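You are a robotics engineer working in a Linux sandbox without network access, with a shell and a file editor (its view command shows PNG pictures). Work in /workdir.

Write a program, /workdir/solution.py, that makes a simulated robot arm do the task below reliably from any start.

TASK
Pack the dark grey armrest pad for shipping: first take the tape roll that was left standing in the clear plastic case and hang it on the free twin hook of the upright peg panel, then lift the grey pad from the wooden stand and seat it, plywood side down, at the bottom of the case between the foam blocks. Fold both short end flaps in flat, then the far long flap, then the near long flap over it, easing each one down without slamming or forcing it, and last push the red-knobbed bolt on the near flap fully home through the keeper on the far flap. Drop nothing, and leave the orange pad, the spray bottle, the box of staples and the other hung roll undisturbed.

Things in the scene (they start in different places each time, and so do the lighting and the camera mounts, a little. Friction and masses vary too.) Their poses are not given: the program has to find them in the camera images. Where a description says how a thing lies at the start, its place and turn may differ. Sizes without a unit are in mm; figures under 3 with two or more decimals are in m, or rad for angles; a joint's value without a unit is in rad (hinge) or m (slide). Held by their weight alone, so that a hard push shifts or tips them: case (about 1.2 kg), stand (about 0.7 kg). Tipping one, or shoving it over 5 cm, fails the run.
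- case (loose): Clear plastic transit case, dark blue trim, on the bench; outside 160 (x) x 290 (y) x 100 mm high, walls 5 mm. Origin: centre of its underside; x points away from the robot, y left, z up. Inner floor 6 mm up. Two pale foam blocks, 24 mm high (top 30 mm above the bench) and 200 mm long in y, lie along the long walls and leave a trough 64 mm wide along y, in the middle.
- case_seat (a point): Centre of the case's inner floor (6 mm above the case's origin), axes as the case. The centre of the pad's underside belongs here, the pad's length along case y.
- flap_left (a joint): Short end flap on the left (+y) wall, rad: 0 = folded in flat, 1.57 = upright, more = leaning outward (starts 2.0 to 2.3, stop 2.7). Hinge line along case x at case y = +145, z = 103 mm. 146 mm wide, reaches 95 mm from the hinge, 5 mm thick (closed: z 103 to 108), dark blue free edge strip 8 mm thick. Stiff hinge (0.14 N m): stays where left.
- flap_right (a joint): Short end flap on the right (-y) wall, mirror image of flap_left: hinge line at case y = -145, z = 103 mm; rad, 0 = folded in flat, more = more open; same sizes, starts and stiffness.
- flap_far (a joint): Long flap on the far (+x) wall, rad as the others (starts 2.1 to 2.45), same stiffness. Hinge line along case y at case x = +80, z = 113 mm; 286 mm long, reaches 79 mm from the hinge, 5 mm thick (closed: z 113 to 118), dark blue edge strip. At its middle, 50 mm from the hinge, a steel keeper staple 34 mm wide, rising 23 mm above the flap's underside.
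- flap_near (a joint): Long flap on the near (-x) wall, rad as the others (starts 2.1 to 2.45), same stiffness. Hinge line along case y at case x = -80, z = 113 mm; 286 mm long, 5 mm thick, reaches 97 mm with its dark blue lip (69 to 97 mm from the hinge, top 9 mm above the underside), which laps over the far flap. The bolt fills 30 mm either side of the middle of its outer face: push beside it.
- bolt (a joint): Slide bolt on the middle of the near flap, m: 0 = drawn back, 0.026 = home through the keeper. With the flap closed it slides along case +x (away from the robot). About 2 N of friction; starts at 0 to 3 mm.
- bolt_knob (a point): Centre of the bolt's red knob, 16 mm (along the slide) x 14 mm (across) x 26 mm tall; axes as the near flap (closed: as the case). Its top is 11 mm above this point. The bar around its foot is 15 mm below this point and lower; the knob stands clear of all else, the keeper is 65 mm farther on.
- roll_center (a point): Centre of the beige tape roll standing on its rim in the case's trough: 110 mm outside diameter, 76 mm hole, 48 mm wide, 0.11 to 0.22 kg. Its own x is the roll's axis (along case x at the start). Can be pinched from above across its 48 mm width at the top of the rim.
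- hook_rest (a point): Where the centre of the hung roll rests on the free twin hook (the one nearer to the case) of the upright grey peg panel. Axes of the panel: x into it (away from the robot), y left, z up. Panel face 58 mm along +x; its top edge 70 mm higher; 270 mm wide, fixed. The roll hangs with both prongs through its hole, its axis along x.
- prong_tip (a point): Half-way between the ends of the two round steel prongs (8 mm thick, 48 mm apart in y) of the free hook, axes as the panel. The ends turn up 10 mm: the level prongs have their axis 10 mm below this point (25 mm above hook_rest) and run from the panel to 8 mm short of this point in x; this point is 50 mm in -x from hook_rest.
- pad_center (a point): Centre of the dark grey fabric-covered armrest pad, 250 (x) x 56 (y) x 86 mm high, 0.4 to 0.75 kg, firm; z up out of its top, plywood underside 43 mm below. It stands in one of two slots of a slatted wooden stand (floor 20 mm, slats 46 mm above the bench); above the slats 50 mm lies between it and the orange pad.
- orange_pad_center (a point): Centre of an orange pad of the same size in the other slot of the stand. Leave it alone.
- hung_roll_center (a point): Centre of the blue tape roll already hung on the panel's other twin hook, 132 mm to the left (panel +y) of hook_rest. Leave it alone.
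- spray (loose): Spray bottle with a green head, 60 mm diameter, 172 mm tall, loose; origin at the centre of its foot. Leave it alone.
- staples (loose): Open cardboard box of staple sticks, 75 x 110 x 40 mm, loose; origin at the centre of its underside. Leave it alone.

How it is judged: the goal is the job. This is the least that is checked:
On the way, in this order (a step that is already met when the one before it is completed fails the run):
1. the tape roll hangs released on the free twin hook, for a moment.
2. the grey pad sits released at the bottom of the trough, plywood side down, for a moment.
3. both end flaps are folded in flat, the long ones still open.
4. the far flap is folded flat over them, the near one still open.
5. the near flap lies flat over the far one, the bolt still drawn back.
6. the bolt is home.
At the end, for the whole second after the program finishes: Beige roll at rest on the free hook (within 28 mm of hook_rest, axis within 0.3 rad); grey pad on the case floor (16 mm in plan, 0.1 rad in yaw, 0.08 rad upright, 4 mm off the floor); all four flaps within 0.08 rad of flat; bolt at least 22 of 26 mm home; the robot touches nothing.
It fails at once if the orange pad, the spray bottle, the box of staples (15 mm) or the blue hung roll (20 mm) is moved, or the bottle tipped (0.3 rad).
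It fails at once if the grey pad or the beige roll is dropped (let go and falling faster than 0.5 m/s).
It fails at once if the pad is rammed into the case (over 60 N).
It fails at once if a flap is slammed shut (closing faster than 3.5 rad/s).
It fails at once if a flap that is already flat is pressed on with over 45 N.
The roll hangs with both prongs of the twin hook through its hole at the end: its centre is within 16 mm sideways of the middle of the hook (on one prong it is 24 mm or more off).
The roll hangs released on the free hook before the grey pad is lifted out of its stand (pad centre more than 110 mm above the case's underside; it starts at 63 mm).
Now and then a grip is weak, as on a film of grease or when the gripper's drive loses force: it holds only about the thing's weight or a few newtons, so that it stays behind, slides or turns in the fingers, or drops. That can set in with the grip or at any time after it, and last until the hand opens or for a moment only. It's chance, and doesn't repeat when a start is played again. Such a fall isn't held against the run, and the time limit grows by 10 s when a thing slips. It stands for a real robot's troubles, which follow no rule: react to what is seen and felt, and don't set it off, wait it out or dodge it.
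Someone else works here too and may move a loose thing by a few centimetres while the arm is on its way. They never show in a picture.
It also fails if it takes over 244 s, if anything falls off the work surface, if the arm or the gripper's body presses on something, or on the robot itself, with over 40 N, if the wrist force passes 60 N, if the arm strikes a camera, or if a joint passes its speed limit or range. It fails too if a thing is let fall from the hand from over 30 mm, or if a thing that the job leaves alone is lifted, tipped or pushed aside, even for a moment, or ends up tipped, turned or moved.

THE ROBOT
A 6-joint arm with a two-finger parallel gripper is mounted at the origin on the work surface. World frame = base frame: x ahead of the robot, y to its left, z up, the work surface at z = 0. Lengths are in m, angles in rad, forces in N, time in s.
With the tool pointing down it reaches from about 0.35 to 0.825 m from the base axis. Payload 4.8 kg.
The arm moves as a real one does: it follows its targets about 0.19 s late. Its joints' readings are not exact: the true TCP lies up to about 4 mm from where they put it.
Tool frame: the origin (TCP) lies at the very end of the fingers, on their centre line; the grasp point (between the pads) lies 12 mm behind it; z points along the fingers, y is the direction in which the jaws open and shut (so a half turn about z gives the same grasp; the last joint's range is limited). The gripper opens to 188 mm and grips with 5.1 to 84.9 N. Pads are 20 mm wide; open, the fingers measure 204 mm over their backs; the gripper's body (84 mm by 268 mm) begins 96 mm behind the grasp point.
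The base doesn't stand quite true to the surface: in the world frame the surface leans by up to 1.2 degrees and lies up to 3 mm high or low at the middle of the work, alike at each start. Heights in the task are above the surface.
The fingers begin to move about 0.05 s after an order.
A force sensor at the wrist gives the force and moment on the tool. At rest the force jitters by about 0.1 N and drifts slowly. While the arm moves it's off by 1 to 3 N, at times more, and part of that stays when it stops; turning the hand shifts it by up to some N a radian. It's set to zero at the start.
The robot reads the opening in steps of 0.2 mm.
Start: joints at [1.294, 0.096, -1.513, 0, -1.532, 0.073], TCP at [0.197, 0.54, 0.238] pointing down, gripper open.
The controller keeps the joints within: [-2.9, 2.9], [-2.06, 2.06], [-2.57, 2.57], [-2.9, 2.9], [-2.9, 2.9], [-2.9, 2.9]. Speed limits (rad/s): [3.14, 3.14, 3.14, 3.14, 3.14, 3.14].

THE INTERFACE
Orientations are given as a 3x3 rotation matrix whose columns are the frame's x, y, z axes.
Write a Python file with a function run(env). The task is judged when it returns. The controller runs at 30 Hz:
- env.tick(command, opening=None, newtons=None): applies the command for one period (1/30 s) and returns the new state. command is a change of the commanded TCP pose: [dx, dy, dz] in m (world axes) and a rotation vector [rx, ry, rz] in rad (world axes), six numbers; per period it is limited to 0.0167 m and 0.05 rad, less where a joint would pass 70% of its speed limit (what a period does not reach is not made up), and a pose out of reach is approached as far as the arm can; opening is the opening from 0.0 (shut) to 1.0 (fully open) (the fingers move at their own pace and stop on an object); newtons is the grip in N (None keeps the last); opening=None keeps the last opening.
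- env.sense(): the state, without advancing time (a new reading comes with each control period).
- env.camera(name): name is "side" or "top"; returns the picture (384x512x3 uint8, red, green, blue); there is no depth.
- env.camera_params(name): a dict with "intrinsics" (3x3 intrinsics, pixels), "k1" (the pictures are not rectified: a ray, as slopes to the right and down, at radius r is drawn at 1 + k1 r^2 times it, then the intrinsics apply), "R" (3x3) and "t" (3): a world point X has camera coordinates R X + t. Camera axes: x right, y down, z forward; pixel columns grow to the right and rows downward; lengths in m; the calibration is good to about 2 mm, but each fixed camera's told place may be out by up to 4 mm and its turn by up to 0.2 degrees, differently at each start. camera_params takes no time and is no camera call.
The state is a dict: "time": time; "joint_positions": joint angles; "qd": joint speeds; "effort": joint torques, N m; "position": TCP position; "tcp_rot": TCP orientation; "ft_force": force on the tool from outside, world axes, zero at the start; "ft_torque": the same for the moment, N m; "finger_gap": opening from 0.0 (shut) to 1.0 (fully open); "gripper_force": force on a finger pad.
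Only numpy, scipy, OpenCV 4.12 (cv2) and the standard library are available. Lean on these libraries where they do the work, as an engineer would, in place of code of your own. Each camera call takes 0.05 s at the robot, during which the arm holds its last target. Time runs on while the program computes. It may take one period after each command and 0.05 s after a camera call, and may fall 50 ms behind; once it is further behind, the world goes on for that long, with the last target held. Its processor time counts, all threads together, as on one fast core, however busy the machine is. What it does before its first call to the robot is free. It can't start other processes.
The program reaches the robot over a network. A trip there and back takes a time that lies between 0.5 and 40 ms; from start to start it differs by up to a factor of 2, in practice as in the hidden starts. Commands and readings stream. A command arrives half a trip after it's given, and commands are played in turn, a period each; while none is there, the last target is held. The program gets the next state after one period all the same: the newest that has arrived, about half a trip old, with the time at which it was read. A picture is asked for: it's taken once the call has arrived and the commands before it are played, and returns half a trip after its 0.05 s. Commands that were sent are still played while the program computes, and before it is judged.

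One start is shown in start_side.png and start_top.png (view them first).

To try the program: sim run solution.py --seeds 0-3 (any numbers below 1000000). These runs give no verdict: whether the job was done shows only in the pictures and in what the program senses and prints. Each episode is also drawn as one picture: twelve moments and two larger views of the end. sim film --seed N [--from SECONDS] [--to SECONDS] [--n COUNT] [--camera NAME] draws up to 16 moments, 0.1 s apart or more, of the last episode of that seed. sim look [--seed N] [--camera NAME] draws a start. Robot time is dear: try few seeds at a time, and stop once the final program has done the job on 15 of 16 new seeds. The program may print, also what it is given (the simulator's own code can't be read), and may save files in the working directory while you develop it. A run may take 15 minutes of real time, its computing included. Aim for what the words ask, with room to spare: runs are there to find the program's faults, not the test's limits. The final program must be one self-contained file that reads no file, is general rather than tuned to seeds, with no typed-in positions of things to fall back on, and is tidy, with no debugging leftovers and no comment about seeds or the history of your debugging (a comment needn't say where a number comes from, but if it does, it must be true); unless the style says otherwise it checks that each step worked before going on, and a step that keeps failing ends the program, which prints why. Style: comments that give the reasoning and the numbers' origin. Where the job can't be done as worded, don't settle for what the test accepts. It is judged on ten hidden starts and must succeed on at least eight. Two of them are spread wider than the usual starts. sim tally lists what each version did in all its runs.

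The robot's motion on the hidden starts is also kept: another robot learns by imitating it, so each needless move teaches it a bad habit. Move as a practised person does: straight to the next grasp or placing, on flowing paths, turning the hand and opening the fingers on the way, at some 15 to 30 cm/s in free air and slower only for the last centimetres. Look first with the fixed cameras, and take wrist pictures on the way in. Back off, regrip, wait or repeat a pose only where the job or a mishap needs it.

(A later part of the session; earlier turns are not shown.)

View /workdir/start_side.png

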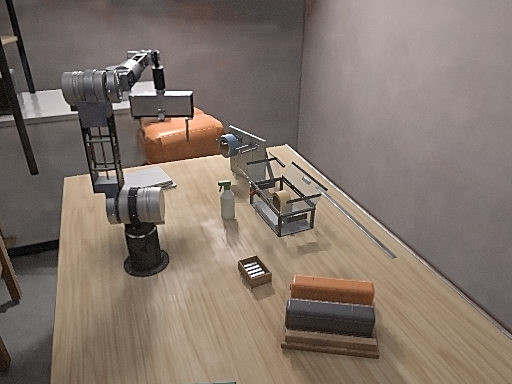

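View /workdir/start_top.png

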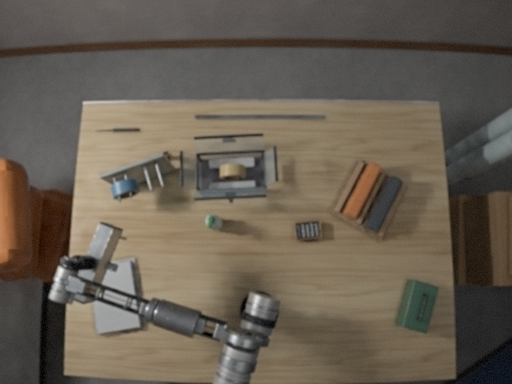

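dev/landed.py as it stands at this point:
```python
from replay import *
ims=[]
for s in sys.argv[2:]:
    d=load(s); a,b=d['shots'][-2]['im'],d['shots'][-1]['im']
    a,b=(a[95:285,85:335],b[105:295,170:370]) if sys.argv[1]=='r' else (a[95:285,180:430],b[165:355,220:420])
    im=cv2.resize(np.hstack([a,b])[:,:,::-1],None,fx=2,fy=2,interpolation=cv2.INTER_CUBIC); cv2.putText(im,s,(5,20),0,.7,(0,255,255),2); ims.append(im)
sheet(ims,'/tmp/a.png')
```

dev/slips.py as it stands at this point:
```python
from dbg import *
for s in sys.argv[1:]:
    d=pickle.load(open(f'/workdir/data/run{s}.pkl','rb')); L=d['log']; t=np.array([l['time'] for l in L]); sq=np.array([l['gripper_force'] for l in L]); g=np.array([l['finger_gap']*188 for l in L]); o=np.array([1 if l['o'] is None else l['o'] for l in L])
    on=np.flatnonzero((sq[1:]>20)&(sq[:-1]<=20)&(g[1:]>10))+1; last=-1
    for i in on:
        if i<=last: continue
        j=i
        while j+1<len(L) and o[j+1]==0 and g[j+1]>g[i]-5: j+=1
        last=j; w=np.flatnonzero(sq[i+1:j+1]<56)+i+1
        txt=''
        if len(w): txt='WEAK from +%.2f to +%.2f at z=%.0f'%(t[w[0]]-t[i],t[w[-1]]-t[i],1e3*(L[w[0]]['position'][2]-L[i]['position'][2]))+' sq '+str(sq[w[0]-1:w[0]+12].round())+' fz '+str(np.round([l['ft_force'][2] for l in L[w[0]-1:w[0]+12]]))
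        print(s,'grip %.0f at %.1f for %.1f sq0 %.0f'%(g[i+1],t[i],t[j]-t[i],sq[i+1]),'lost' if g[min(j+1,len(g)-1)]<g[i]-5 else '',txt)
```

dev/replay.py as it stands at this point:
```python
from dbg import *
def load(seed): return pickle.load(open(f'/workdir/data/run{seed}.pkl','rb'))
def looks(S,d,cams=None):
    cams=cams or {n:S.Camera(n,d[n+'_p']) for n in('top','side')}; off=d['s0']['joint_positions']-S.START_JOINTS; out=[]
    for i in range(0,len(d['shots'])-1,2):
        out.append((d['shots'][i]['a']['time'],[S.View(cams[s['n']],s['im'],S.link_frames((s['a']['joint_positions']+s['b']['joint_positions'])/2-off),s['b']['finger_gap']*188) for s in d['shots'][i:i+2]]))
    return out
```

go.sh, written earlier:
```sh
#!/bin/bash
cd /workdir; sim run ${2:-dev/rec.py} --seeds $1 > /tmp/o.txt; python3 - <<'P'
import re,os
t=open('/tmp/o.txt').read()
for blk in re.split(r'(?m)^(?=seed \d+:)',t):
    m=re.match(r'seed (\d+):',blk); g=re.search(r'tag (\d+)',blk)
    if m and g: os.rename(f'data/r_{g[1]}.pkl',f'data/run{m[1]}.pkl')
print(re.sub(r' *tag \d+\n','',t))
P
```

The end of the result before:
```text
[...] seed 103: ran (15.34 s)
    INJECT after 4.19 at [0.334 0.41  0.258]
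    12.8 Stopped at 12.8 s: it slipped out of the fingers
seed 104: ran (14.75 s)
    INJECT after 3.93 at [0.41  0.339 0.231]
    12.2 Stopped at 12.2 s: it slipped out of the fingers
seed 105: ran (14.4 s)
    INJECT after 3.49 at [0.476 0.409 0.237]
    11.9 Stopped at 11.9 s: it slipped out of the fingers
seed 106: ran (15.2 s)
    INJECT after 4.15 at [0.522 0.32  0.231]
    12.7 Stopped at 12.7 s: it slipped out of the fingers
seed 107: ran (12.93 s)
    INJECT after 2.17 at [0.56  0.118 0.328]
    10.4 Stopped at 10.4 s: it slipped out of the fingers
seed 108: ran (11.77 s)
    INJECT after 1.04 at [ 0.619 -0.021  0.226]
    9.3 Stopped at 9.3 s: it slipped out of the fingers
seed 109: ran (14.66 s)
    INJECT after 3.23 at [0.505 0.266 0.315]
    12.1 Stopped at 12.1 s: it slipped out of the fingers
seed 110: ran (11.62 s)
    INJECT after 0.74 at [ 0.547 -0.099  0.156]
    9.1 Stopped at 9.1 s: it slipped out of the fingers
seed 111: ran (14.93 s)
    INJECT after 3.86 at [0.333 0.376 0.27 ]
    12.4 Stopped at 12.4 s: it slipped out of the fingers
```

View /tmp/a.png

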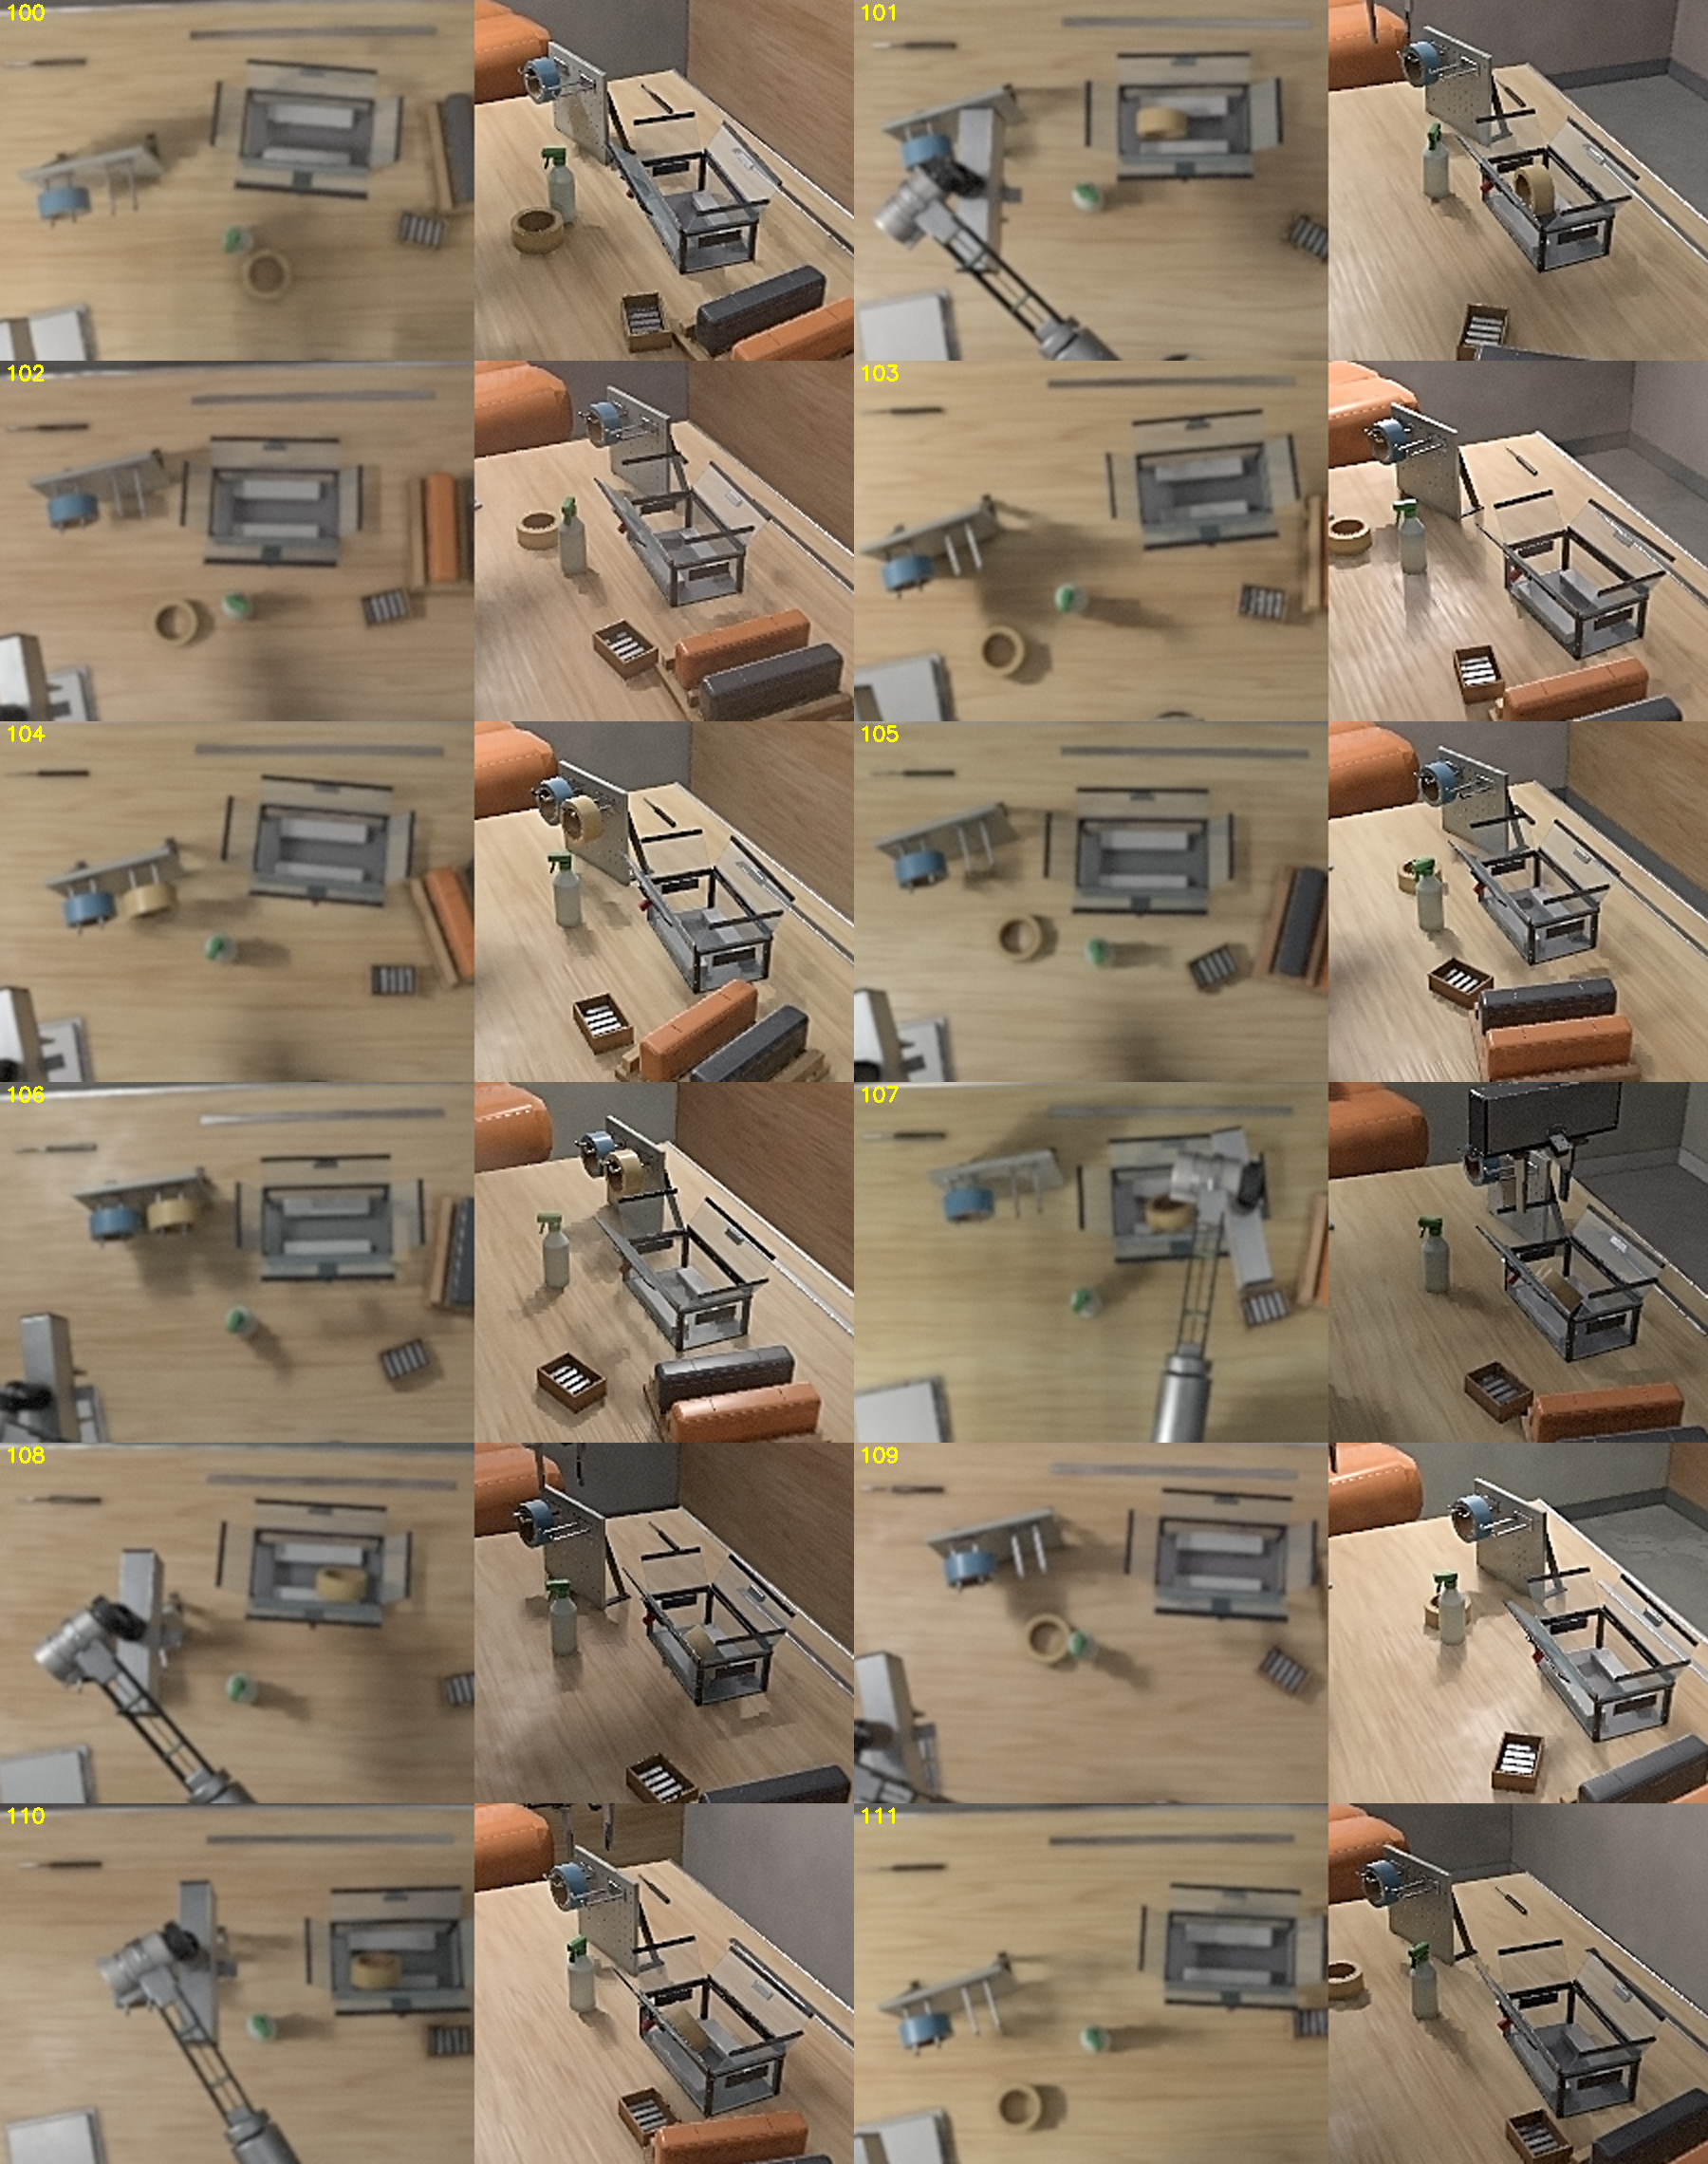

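```bash
cd /workdir; echo '{"lo":0.7,"hi":4.4,"width":56,"stop":1}' > dev/drop.json; dev/go.sh 112-123 dev/drop.py | grep -E "^seed.*ran|INJECT|Stop|Error|hung"; python3 dev/landed.py p $(seq 112 123); python3 dev/slips.py $(seq 100 123) | grep WEAK
```

View /tmp/a.png

```text
seed 112: ran (26.23 s)
    10.9 hung at [ 0.7 -2.1  1.2] [-0.04 -1.15  0.77 -0.28 -0.11 -0.02]
    INJECT after 3.51 at [0.565 0.056 0.255]
    23.7 Stopped at 23.7 s: it slipped out of the fingers
seed 113: ran (26.32 s)
    11.0 hung at [ 0.4 -1.9 -0.2] [-0.23 -0.12  0.04 -0.13 -0.12  0.02]
    INJECT after 3.72 at [ 0.6   -0.065  0.204]
    23.8 Stopped at 23.8 s: it slipped out of the fingers
seed 114: ran (25.58 s)
    12.3 hung at [ 1.6 -2.2 -0.3] [ 0.01 -0.72  0.   -0.42 -0.02 -0.03]
    INJECT after 1.88 at [ 0.486 -0.394  0.297]
    23.1 Stopped at 23.1 s: it slipped out of the fingers
seed 115: ran (23.52 s)
    11.4 hung at [ 0.2 -1.1  0.1] [ 0.06 -1.02 -0.67 -0.17 -0.05 -0.  ]
    INJECT after 0.93 at [ 0.462 -0.34   0.179]
    21.0 Stopped at 21.0 s: it slipped out of the fingers
seed 116: ran (23.89 s)
    11.1 hung at [ 0.2 -1.3 -1.1] [ 0.17 -0.04 -0.22 -0.07 -0.06 -0.  ]
    INJECT after 1.93 at [ 0.562 -0.278  0.28 ]
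    21.4 Stopped at 21.4 s: it slipped out of the fingers
seed 117: ran (23.52 s)
    11.7 hung at [ 1.6 -3.  -0.4] [-0.08 -1.22  0.29 -0.34 -0.07 -0.02]
    INJECT after 2.02 at [ 0.385 -0.446  0.329]
    21.0 Stopped at 21.0 s: it slipped out of the fingers
seed 118: ran (23.22 s)
    11.3 hung at [ 1.5 -2.6  0. ] [ 0.11 -1.11  0.89 -0.33 -0.13 -0.02]
    INJECT after 2.49 at [ 0.554 -0.07   0.28 ]
    20.7 Stopped at 20.7 s: the hand ran into something
seed 119: ran (26.92 s)
    11.7 hung at [ 0.3 -1.7  0.8] [-0.04 -1.   -0.12 -0.29 -0.1  -0.01]
    INJECT after 3.39 at [0.594 0.004 0.237]
    24.4 Stopped at 24.4 s: it slipped out of the fingers
seed 120: ran (26.78 s)
    11.4 hung at [ 0.7 -0.7  1.1] [-0.09 -0.85 -0.2  -0.18 -0.02 -0.03]
    INJECT after 3.47 at [0.618 0.066 0.266]
    24.2 Stopped at 24.2 s: it slipped out of the fingers
seed 121: ran (25.81 s)
    12.1 hung at [ 1.  -2.4  0.8] [-0.17 -0.72  0.4  -0.24 -0.03 -0.01]
    INJECT after 2.28 at [ 0.586 -0.288  0.278]
    23.3 Stopped at 23.3 s: it slipped out of the fingers
seed 122: ran (20.65 s)
    10.7 hung at [ 1.2 -0.3  1.9] [ 0.31  0.38 -1.01  0.03 -0.   -0.02]
    INJECT after 1.13 at [ 0.528 -0.316  0.233]
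    18.1 Stopped at 18.1 s: the hand ran into something
seed 123: ran (24.36 s)
    11.5 hung at [ 0.  -0.4 -0.6] [-0.07 -0.21 -0.76 -0.04 -0.05 -0.01]
    INJECT after 1.53 at [ 0.433 -0.425  0.294]
    21.8 Stopped at 21.8 s: it slipped out of the fingers
100 grip 47 at 5.5 for 3.2 sq0 60 lost WEAK from +2.83 to +3.17 at z=241 sq [60.  0.  0.  0.  0.  0.  0.  0.  0.  0.  0.  0.  0.] fz [-2.  0. -0.  0.  0.  1.  1. -0. -0.  1.  2.  1.  0.]
101 grip 47 at 5.5 for 0.6 sq0 60 lost WEAK from +0.20 to +0.57 at z=-0 sq [60. 34. 11.  6.  5.  5.  5.  5.  5.  5.  5.  5.  1.] fz [ 0. -1. -2. -1.  0.  0. -0. -2. -3. -3. -2. -0. -0.]
102 grip 47 at 5.4 for 2.8 sq0 60 lost WEAK from +2.50 to +2.83 at z=235 sq [60.  0.  0.  0.  0.  0.  0.  0.  0.  0.  0.  0.  0.] fz [-1. -1.  0.  1. -1.  0.  0.  1. -0.  0.  0.  0. -0.]
103 grip 47 at 6.0 for 4.6 sq0 60 lost WEAK from +4.30 to +4.63 at z=159 sq [60.  0.  0.  0.  0.  0.  0.  0.  0.  0.  0.  0.  0.] fz [-2. -1. -0. -0. -1. -1. -0. -0. -1. -1. -1.  0. -0.]
104 grip 47 at 5.6 for 4.4 sq0 60 lost WEAK from +4.07 to +4.40 at z=144 sq [60.  0.  0.  0.  0.  0.  1.  4.  1.  4. 10.  7.  8.] fz [-2. -0.  1.  0.  0.  0.  1.  5.  4.  6. 17.  9. 17.]
105 grip 47 at 5.5 for 3.9 sq0 60 lost WEAK from +3.60 to +3.93 at z=144 sq [60.  0.  0.  0.  0.  0.  0.  0.  0.  0.  0.  0.  0.] fz [-1. -0. -1. -1. -0. -1.  0.  0. -0.  0.  0. -0. -0.]
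106 grip 47 at 5.7 for 4.6 sq0 60 lost WEAK from +4.27 to +4.60 at z=143 sq [60.  0.  0.  0.  0.  0.  0.  0.  0.  0.  0.  0.  0.] fz [-1. -0.  0.  0. -0.  1.  1.  0.  0.  0.  1. -0. -0.]
107 grip 47 at 5.9 for 2.6 sq0 60 lost WEAK from +2.27 to +2.60 at z=241 sq [60.  0.  0.  0.  0.  0.  0.  0.  0.  0.  0.  0.  0.] fz [-2.  0. -0. -0. -0. -0. -0.  1. -1. -0.  0.  1.  0.]
108 grip 47 at 5.8 for 1.5 sq0 60 lost WEAK from +1.17 to +1.50 at z=162 sq [60.  0.  0.  0.  0.  0.  0.  0.  0.  0.  0.  0.  0.] fz [-2. -1.  0.  0.  0.  0.  1.  0.  2.  1. -1.  1.  2.]
109 grip 47 at 6.2 for 3.7 sq0 60 lost WEAK from +3.33 to +3.67 at z=212 sq [60.  0.  0.  0.  0.  0.  0.  0.  0.  0.  0.  0.  0.] fz [-1. -1. -0. -0.  0. -0. -0.  1.  0.  0. -1. -0. -1.]
110 grip 47 at 5.9 for 1.2 sq0 60 lost WEAK from +0.87 to +1.20 at z=91 sq [60.  0.  0.  0.  0.  0.  0.  0.  0.  0.  0.  0.  0.] fz [-3.  0. -0. -1. -1.  0.  1.  1.  1.  0.  0. -1. -1.]
111 grip 47 at 5.9 for 4.3 sq0 60 lost WEAK from +3.97 to +4.30 at z=168 sq [60.  0.  0.  0.  0.  0.  0.  0.  0.  0.  0.  0.  0.] fz [-1. -0.  0. -0. -1. -0. -0. -0.  1.  1.  1. -1. -1.]
112 grip 56 at 17.4 for 4.0 sq0 60 lost WEAK from +3.78 to +3.98 at z=160 sq [60.  0.  0.  0.  0.  0.  0.  0.  0.  0.  0.  0.  0.] fz [-8.  0.  3.  3.  1. -0.  0.  0.  0.  0.  0. -0. -3.]
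113 grip 56 at 17.0 for 4.2 sq0 60 lost WEAK from +0.20 to +4.16 at z=-0 sq [60. 54. 53. 52. 52. 52. 52. 52. 52. 52. 60. 60. 60.] fz [ 3.  2.  2.  2.  2.  2.  1. -3. -7. -8. -9. -7. -6.]
114 grip 56 at 18.7 for 2.3 sq0 60 lost WEAK from +2.00 to +2.33 at z=211 sq [60.  0.  0.  0.  0.  0.  0.  0.  0.  0.  0.  0.  0.] fz [-5. -0.  1.  1.  0. -0. -1. -1.  1.  0.  1.  0. -1.]
115 grip 56 at 17.6 for 1.4 sq0 60 lost WEAK from +1.03 to +1.37 at z=128 sq [60.  0.  0.  0.  0.  0.  0.  0.  0.  0.  0.  0.  0.] fz [-5. -1.  1.  1.  1.  0.  0.  1.  1.  0.  1.  1.  1.]
116 grip 56 at 16.9 for 2.4 sq0 60 lost WEAK from +2.03 to +2.37 at z=211 sq [60.  0.  0.  0.  0.  0.  0.  0.  0.  0.  0.  0.  0.] fz [-6. -1. -0.  0.  0. -0.  1.  1.  0. -0.  1.  1. -1.]
117 grip 56 at 17.6 for 0.5 sq0 60 lost WEAK from +0.17 to +0.53 at z=-0 sq [60. 45. 22. 18. 17. 17. 17. 17. 17. 17. 17. 17. 17.] fz [ 1.  1.  0.  0.  0.  0.  0.  0. -2. -4. -4. -3. -4.]
118 grip 56 at 17.6 for 2.9 sq0 60 lost WEAK from +2.60 to +2.93 at z=212 sq [60.  0.  0.  0.  0.  0.  0.  0.  0.  0.  0.  0.  0.] fz [-7. -1. -0.  1.  1.  1.  0. -1. -0.  1.  1.  0. -0.]
119 grip 56 at 18.1 for 3.8 sq0 60 lost WEAK from +3.50 to +3.83 at z=153 sq [60.  0.  0.  0.  0.  0.  0.  0.  0.  0.  0.  0.  0.] fz [-4. -0.  1. -0. -1. -1. -0.  0.  0.  0.  1.  1.  1.]
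120 grip 56 at 17.9 for 3.9 sq0 60 lost WEAK from +3.65 to +3.92 at z=162 sq [60.  0.  0.  0.  0.  0.  0.  0.  0.  0.  0.  0.  0.] fz [-8. -1.  2.  2. -0. -1. -0. -0.  0.  0.  1. -0. -0.]
121 grip 56 at 18.4 for 2.7 sq0 60 lost WEAK from +2.40 to +2.73 at z=210 sq [60.  0.  0.  0.  0.  0.  0.  0.  0.  0.  0.  0.  0.] fz [-7. -1. -1.  0.  0. -1. -1. -1. -1. -0.  0.  1. -1.]
122 grip 56 at 16.4 for 1.6 sq0 60 lost WEAK from +1.23 to +1.57 at z=175 sq [60.  0.  0.  0.  0.  0.  0.  0.  0.  0.  0.  0.  0.] fz [-5. -0.  1.  1.  1.  0.  0. -0.  1.  1.  1. -0.  0.]
123 grip 56 at 17.8 for 2.0 sq0 60 lost WEAK from +1.63 to +1.97 at z=211 sq [60.  0.  0.  0.  0.  0.  0.  0.  0.  0.  0.  0.  0.] fz [-6. -1. -0.  1.  1. -0. -1.  0. -0. -0.  0. -0. -1.]
```

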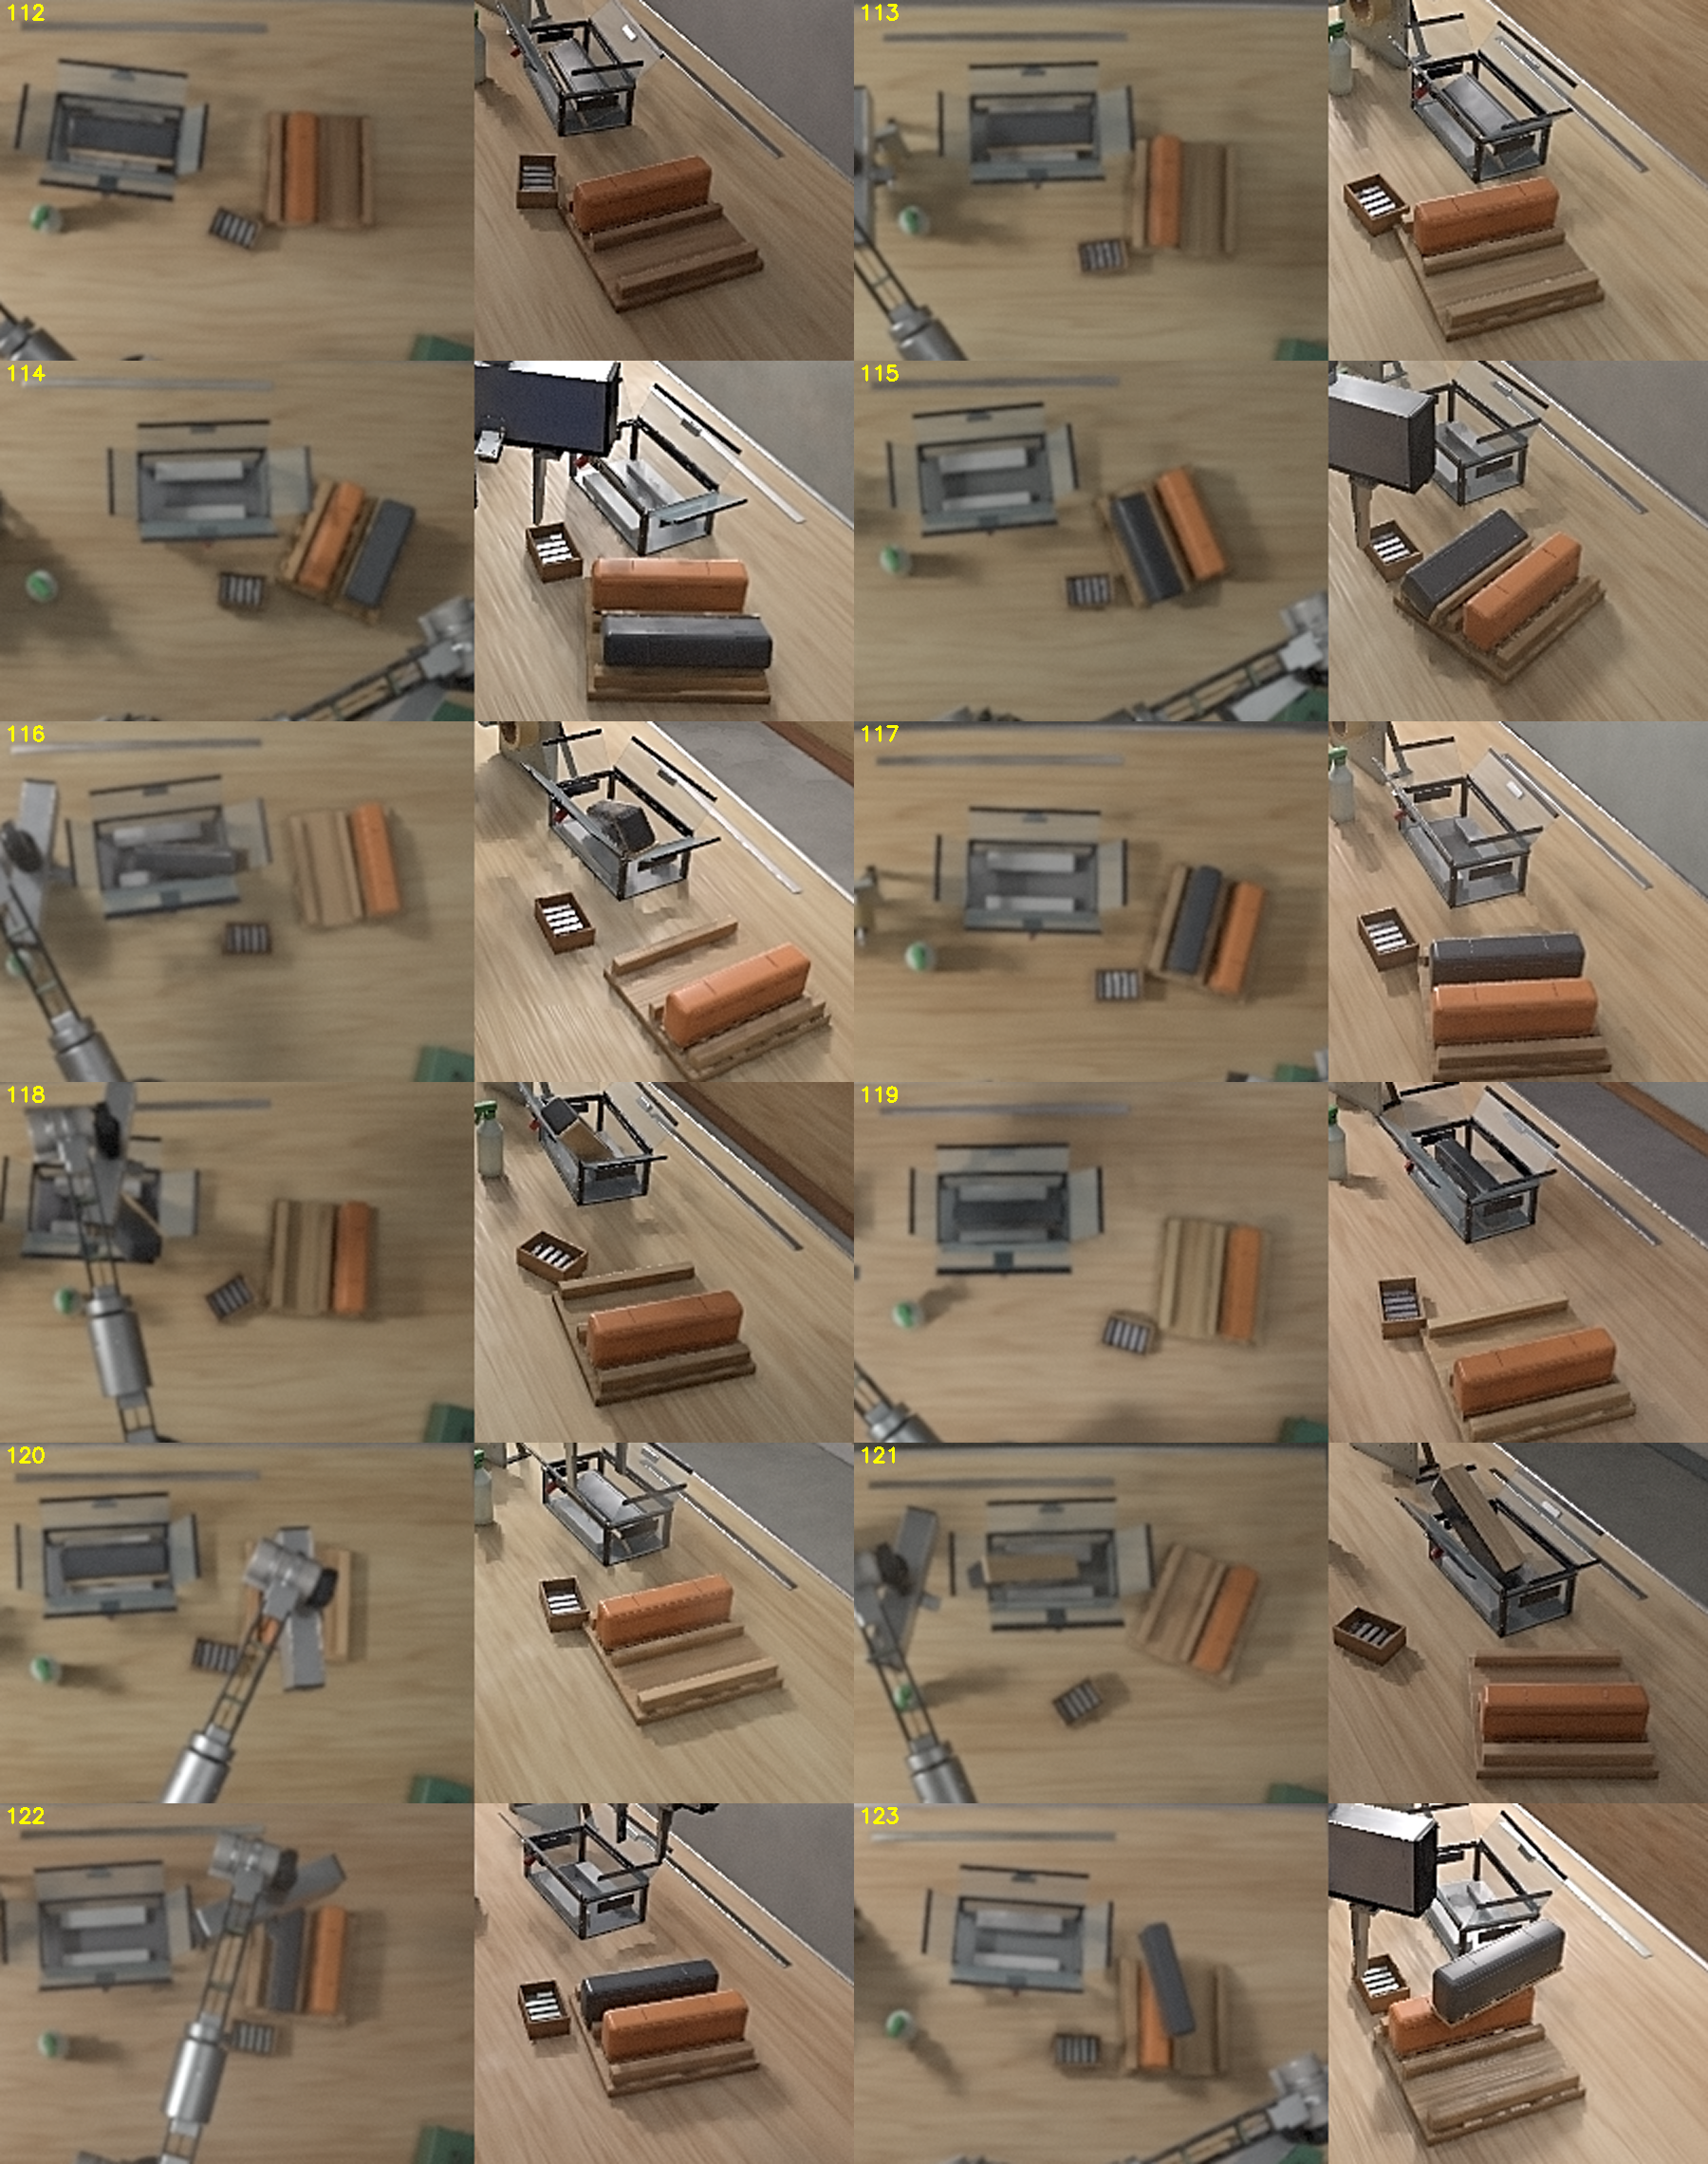

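```bash
cd /workdir; cat > dev/fallen.py <<'E'
from replay import *
from scipy.optimize import differential_evolution
S=module('/workdir/solution.py'); from scipy.spatial.transform import Rotation
MM=1e-3; row,grid,sample,place,within=S.row,S.grid,S.sample,S.place,S.within
Shape=S.namedtuple('Shape','points along faces length inside')
def prism(section,half,per_edge,inside):
    """edges of a prism along x"""
    a,b=section,np.roll(section,-1,axis=0); e=[]
    side=np.c_[np.zeros(len(a)),(b-a)[:,::-1]*(1,-1)]; side/=np.linalg.norm(side,axis=1,keepdims=True)
    for i in range(len(a)):
        for start,end,faces in [((-half,*a[i]),(half,*a[i]),(side[i-1],side[i]))]+[((x*half,*a[i]),(x*half,*b[i]),(side[i],(x,0,0))) for x in(-1,1)]:
            P=row(start,end,int(np.linalg.norm(np.subtract(end,start))/per_edge)+2)
            e+=[((p+q)/2,q-p,faces) for p,q in zip(P,P[1:])]
    P,T,F=map(np.array,zip(*e)); return Shape(P,T,F,None,inside)
def circle(r,n): a=np.linspace(0,2*np.pi,n,endpoint=False); return r*np.c_[np.cos(a),np.sin(a)]
ROLLS=prism(circle(55.5,16),24,25,np.array([(x,*p) for x in(-15,15) for p in circle(42,8)]))
PADS=prism(np.array([(-25,-40),(25,-40),(25,40),(-25,40)]),122,28,np.array([(x,y,z) for x in row(-105,105,6) for y in(-14,14) for z in(-25,25)]))
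def search(shape,views,maps,bounds,hole=False,seed=0,dbg=None):
    def cost(p):
        p=p.reshape(6,-1); R=Rotation.from_euler('ZYX',p[3:].T).as_matrix().swapaxes(1,2)*MM; c=p[:3].T[:,None]; total=0
        for v,(like,log) in zip(views,maps):
            px=lambda X:v.camera.project(X@R+c)
            eye=(v.camera.eye-c)@R.swapaxes(1,2)
            facing=np.einsum('nk,mfk->nmf',eye[:,0],shape.faces)>0; on=facing[...,0]!=facing[...,1]
            a,b=px(shape.points-shape.along/2),px(shape.points+shape.along/2); mid=(a+b)/2; t=b-a; L=np.linalg.norm(t,axis=-1)
            n=t[...,::-1]*(1,-1)/(L[...,None]+1e-6); n*=np.sign(((mid-v.camera.project(c))*n).sum(-1,keepdims=True))*1.5
            contrast=0.5*(sample(like,mid-n)-sample(like,mid+n))+np.minimum(abs(sample(log,mid-n)-sample(log,mid+n))/0.25,1)*sample(v.fresh,mid)
            total=total+(contrast*L*on).sum(1)/(L*on).sum(1)+0.5*sample(like,px(shape.inside)).mean(1)
            if hole:
                face=24*np.sign(eye[...,:1])*[1,0,0]; ring=np.c_[np.zeros(16),circle(1,16)]
                q=px(face+46*ring); total=total+(np.clip((sample(log,q)-sample(log,px(face+29*ring)))/0.35,-0.5,1)*sample(v.fresh,q)).mean(1)*0.7
        return -total
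    r=differential_evolution(cost,bounds,popsize=40,maxiter=110,mutation=(0.3,0.8),recombination=0.8,strategy='randtobest1bin',rng=seed,polish=False,vectorized=True,updating='deferred',tol=0.004)
    return r.x,-r.fun
def prep(views,refs,old,cloud,kind):
    out=[]
    for v,r in zip(views,refs):
        ch=np.maximum(abs(v.log-r.log)/0.25,abs(v.warm-r.warm)/0.4); ch=np.clip(cv2.GaussianBlur(ch,(0,0),1)*1.5-0.4,0,1)
        m=r.hidden.copy(); cv2.fillConvexPoly(m,cv2.convexHull(np.rint(v.camera.project(place(old,cloud*1.1))).astype(np.int32)),1); ch=np.maximum(ch,m)
        col=np.clip((v.warm-0.3)/0.5,0,1)*np.clip((2.3-v.warm)/0.4,0,1) if kind=='r' else np.clip((0.75-v.warm)/0.4,0,1)*(np.clip((1.05-v.light)/0.25,0,1) if v.camera.name=='top' else 1)
        v.fresh=v.cue(cv2.dilate(ch,np.ones((5,5))),0.7)
        out.append((v.cue(col*(0.3+0.7*ch)-0.3,0.7),cv2.GaussianBlur(v.log,(0,0),0.7)))
    return out
def T6(p): T=np.eye(4); T[:3,:3]=Rotation.from_euler('ZYX',p[3:]).as_matrix(); T[:3,3]=p[:3]; return T
def show(views,maps,p,cloud,Z=3):
    o=[]
    for v,m in zip(views,maps):
        P=v.camera.project(place(T6(p),cloud)); c=P.mean(0).astype(int); lo=c-[48,38]; A=np.array([[Z,0,-lo[0]*Z],[0,Z,-lo[1]*Z]],float)
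        im=cv2.warpAffine(np.ascontiguousarray(v.picture[:,:,::-1]),A,(96*Z,76*Z),flags=cv2.INTER_CUBIC)
        cv2.polylines(im,[cv2.convexHull(((P-lo)*Z).astype(np.int32))],True,(0,255,0),1,cv2.LINE_AA); o.append(im)
    return np.hstack(o)
if __name__=='__main__':
  ims=[]; no=lambda:None
  for s in range(int(sys.argv[1]),int(sys.argv[2])):
    d=load(s); L=looks(S,d); kind='r' if s<112 else 'p'; ks=[e[3] for e in d['ev'] if e[1]=='calibrate']
    [S.calibrate(v,.6) for v in L[0][1]]; [S.calibrate(v,.25) for v in L[ks[2]//2-1][1]]
    ev=[e for e in d['ev'] if e[1]==('beige roll' if kind=='r' else 'grey pad')]; old=S.upright(ev[0][2][0])
    refs=L[0][1] if kind=='r' else L[ev[-1][3]//2-1][1]; vs=L[-1][1]; cloud=S.ROLL if kind=='r' else S.PAD
    g=np.array([l['gripper_force'] for l in d['log']]); at=d['log'][np.flatnonzero(g>4)[-1]]['position']
    maps=prep(vs,refs,old,cloud,kind); e=0.25
    for seed in(0,1):
        t=time.time(); p,sc=search(ROLLS if kind=='r' else PADS,vs,maps,[(at[0]-e,at[0]+e),(at[1]-e,at[1]+e),(0.02,0.19),(-2,2),(-1.7,1.7) if kind=='r' else(-.9,.9),(0,0) if kind=='r' else(-1.7,1.7)],kind=='r',seed)
        print(s,(p[:3]*1e3).round(),p[3:].round(2),'%.2f %.1fs'%(sc,time.time()-t),end=' | ')
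        if seed==0: ims.append(show(vs,maps,p,cloud)); cv2.putText(ims[-1],str(s),(5,15),0,.5,(0,255,255),1)
    print()
  sheet(ims,'/tmp/a.png',3)
E
OMP_NUM_THREADS=1 python3 dev/fallen.py 100 124
```

View /tmp/a.png

```text
100 [276. 113.  22.] [ 0.25 -1.67  0.  ] 3.02 0.5s | 100 [276. 112.  24.] [-0.52  1.54  0.  ] 3.00 0.4s | 
101 [592.  52.  63.] [-0.    0.06  0.  ] 3.68 0.4s | 101 [591.  52.  64.] [-0.01  0.06  0.  ] 3.68 0.4s | 
102 [307. 322.  24.] [0.31 1.67 0.  ] 3.08 0.5s | 102 [307. 322.  23.] [ 0.29 -1.48  0.  ] 3.08 0.5s | 
103 [218. 376.  37.] [ 1.   -1.16  0.  ] 2.13 0.5s | 103 [218. 376.  37.] [ 0.98 -1.15  0.  ] 2.14 0.4s | 
104 [458. 349. 172.] [0.26 0.08 0.  ] 3.38 0.3s | 104 [458. 349. 172.] [0.26 0.08 0.  ] 3.38 0.3s | 
105 [394. 367.  20.] [0.1  1.65 0.  ] 2.90 0.6s | 105 [396. 326.  29.] [-1.64 -0.33  0.  ] 2.70 0.4s | 
106 [575. 331. 165.] [0.16 0.07 0.  ] 3.52 0.4s | 106 [574. 328. 166.] [0.15 0.05 0.  ] 3.52 0.3s | 
107 [590.   1.  53.] [ 0.3  -0.91  0.  ] 3.01 0.4s | 107 [574.   8. 103.] [-0.22 -0.6   0.  ] 2.96 0.5s | 
108 [591. -29.  60.] [ 0.01 -0.44  0.  ] 3.25 0.4s | 108 [593. -29.  66.] [ 0.01 -0.58  0.  ] 3.21 0.4s | 
109 [411. 249.  31.] [-0.    0.46  0.  ] 2.34 0.5s | 109 [438. 276.  26.] [-0.09  1.52  0.  ] 2.50 1.0s | 
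110 [ 521. -105.   65.] [ 0.05 -0.72  0.  ] 3.15 0.3s | 110 [ 521. -105.   64.] [ 0.05 -0.72  0.  ] 3.15 0.4s | 
111 [228. 290.  44.] [-0.29 -0.4   0.  ] 2.70 0.4s | 111 [228. 289.  44.] [-0.29 -0.4   0.  ] 2.70 0.4s | 
112 [575.  44.  69.] [ 1.39  0.18 -0.76] 2.72 0.6s | 112 [575.  44.  67.] [ 1.37  0.18 -0.8 ] 2.73 0.6s | 
113 [615. -84.  63.] [-1.58 -0.2   0.7 ] 2.71 1.0s | 113 [610. -79.  78.] [ 1.59  0.06 -0.63] 2.72 0.6s | 
114 [ 446. -526.   59.] [-0.42 -0.01  1.05] 2.87 0.4s | 114 [ 446. -526.   57.] [-0.42 -0.01  1.07] 2.86 0.4s | 
115 [ 433. -335.   57.] [ 0.36 -0.01  0.19] 2.95 0.5s | 115 [ 433. -335.   56.] [ 0.36 -0.01  0.17] 2.95 0.4s | 
116 [ 552. -105.  107.] [ 1.3   0.53 -0.62] 2.28 0.6s | 116 [ 552. -105.  107.] [ 1.31  0.53 -0.6 ] 2.28 0.5s | 
117 [ 453. -431.   66.] [-0.31 -0.01  0.49] 2.56 0.5s | 117 [ 454. -431.   66.] [-0.31 -0.    0.51] 2.56 0.4s | 
118 [557.  21.  67.] [0.05 0.82 0.77] 2.05 0.6s | 118 [556.   7. 110.] [-0.09  0.89 -0.06] 2.06 0.6s | 
119 [590. -20.  51.] [-1.52  0.25  0.63] 2.53 0.6s | 119 [585. -19.  68.] [ 1.44  0.25 -0.43] 2.61 0.6s | 
120 [639.  50.  47.] [1.62 0.   0.15] 2.80 0.4s | 120 [638.  50.  48.] [-1.52  0.   -0.13] 2.80 0.5s | 
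121 [ 535. -111.  118.] [ 1.76 -0.62 -1.07] 2.01 0.9s | 121 [ 537. -153.  109.] [ 1.59 -0.17  0.74] 1.98 0.7s | 
122 [ 508. -309.  155.] [-0.36  0.68 -0.31] 1.86 0.5s | 122 [ 520. -325.   61.] [-0.17  0.02 -0.36] 2.26 0.4s | 
123 [ 474. -381.  149.] [ 0.25  0.   -0.13] 2.67 0.4s | 123 [ 474. -381.  150.] [ 0.26  0.01 -0.13] 2.67 0.4s |
```

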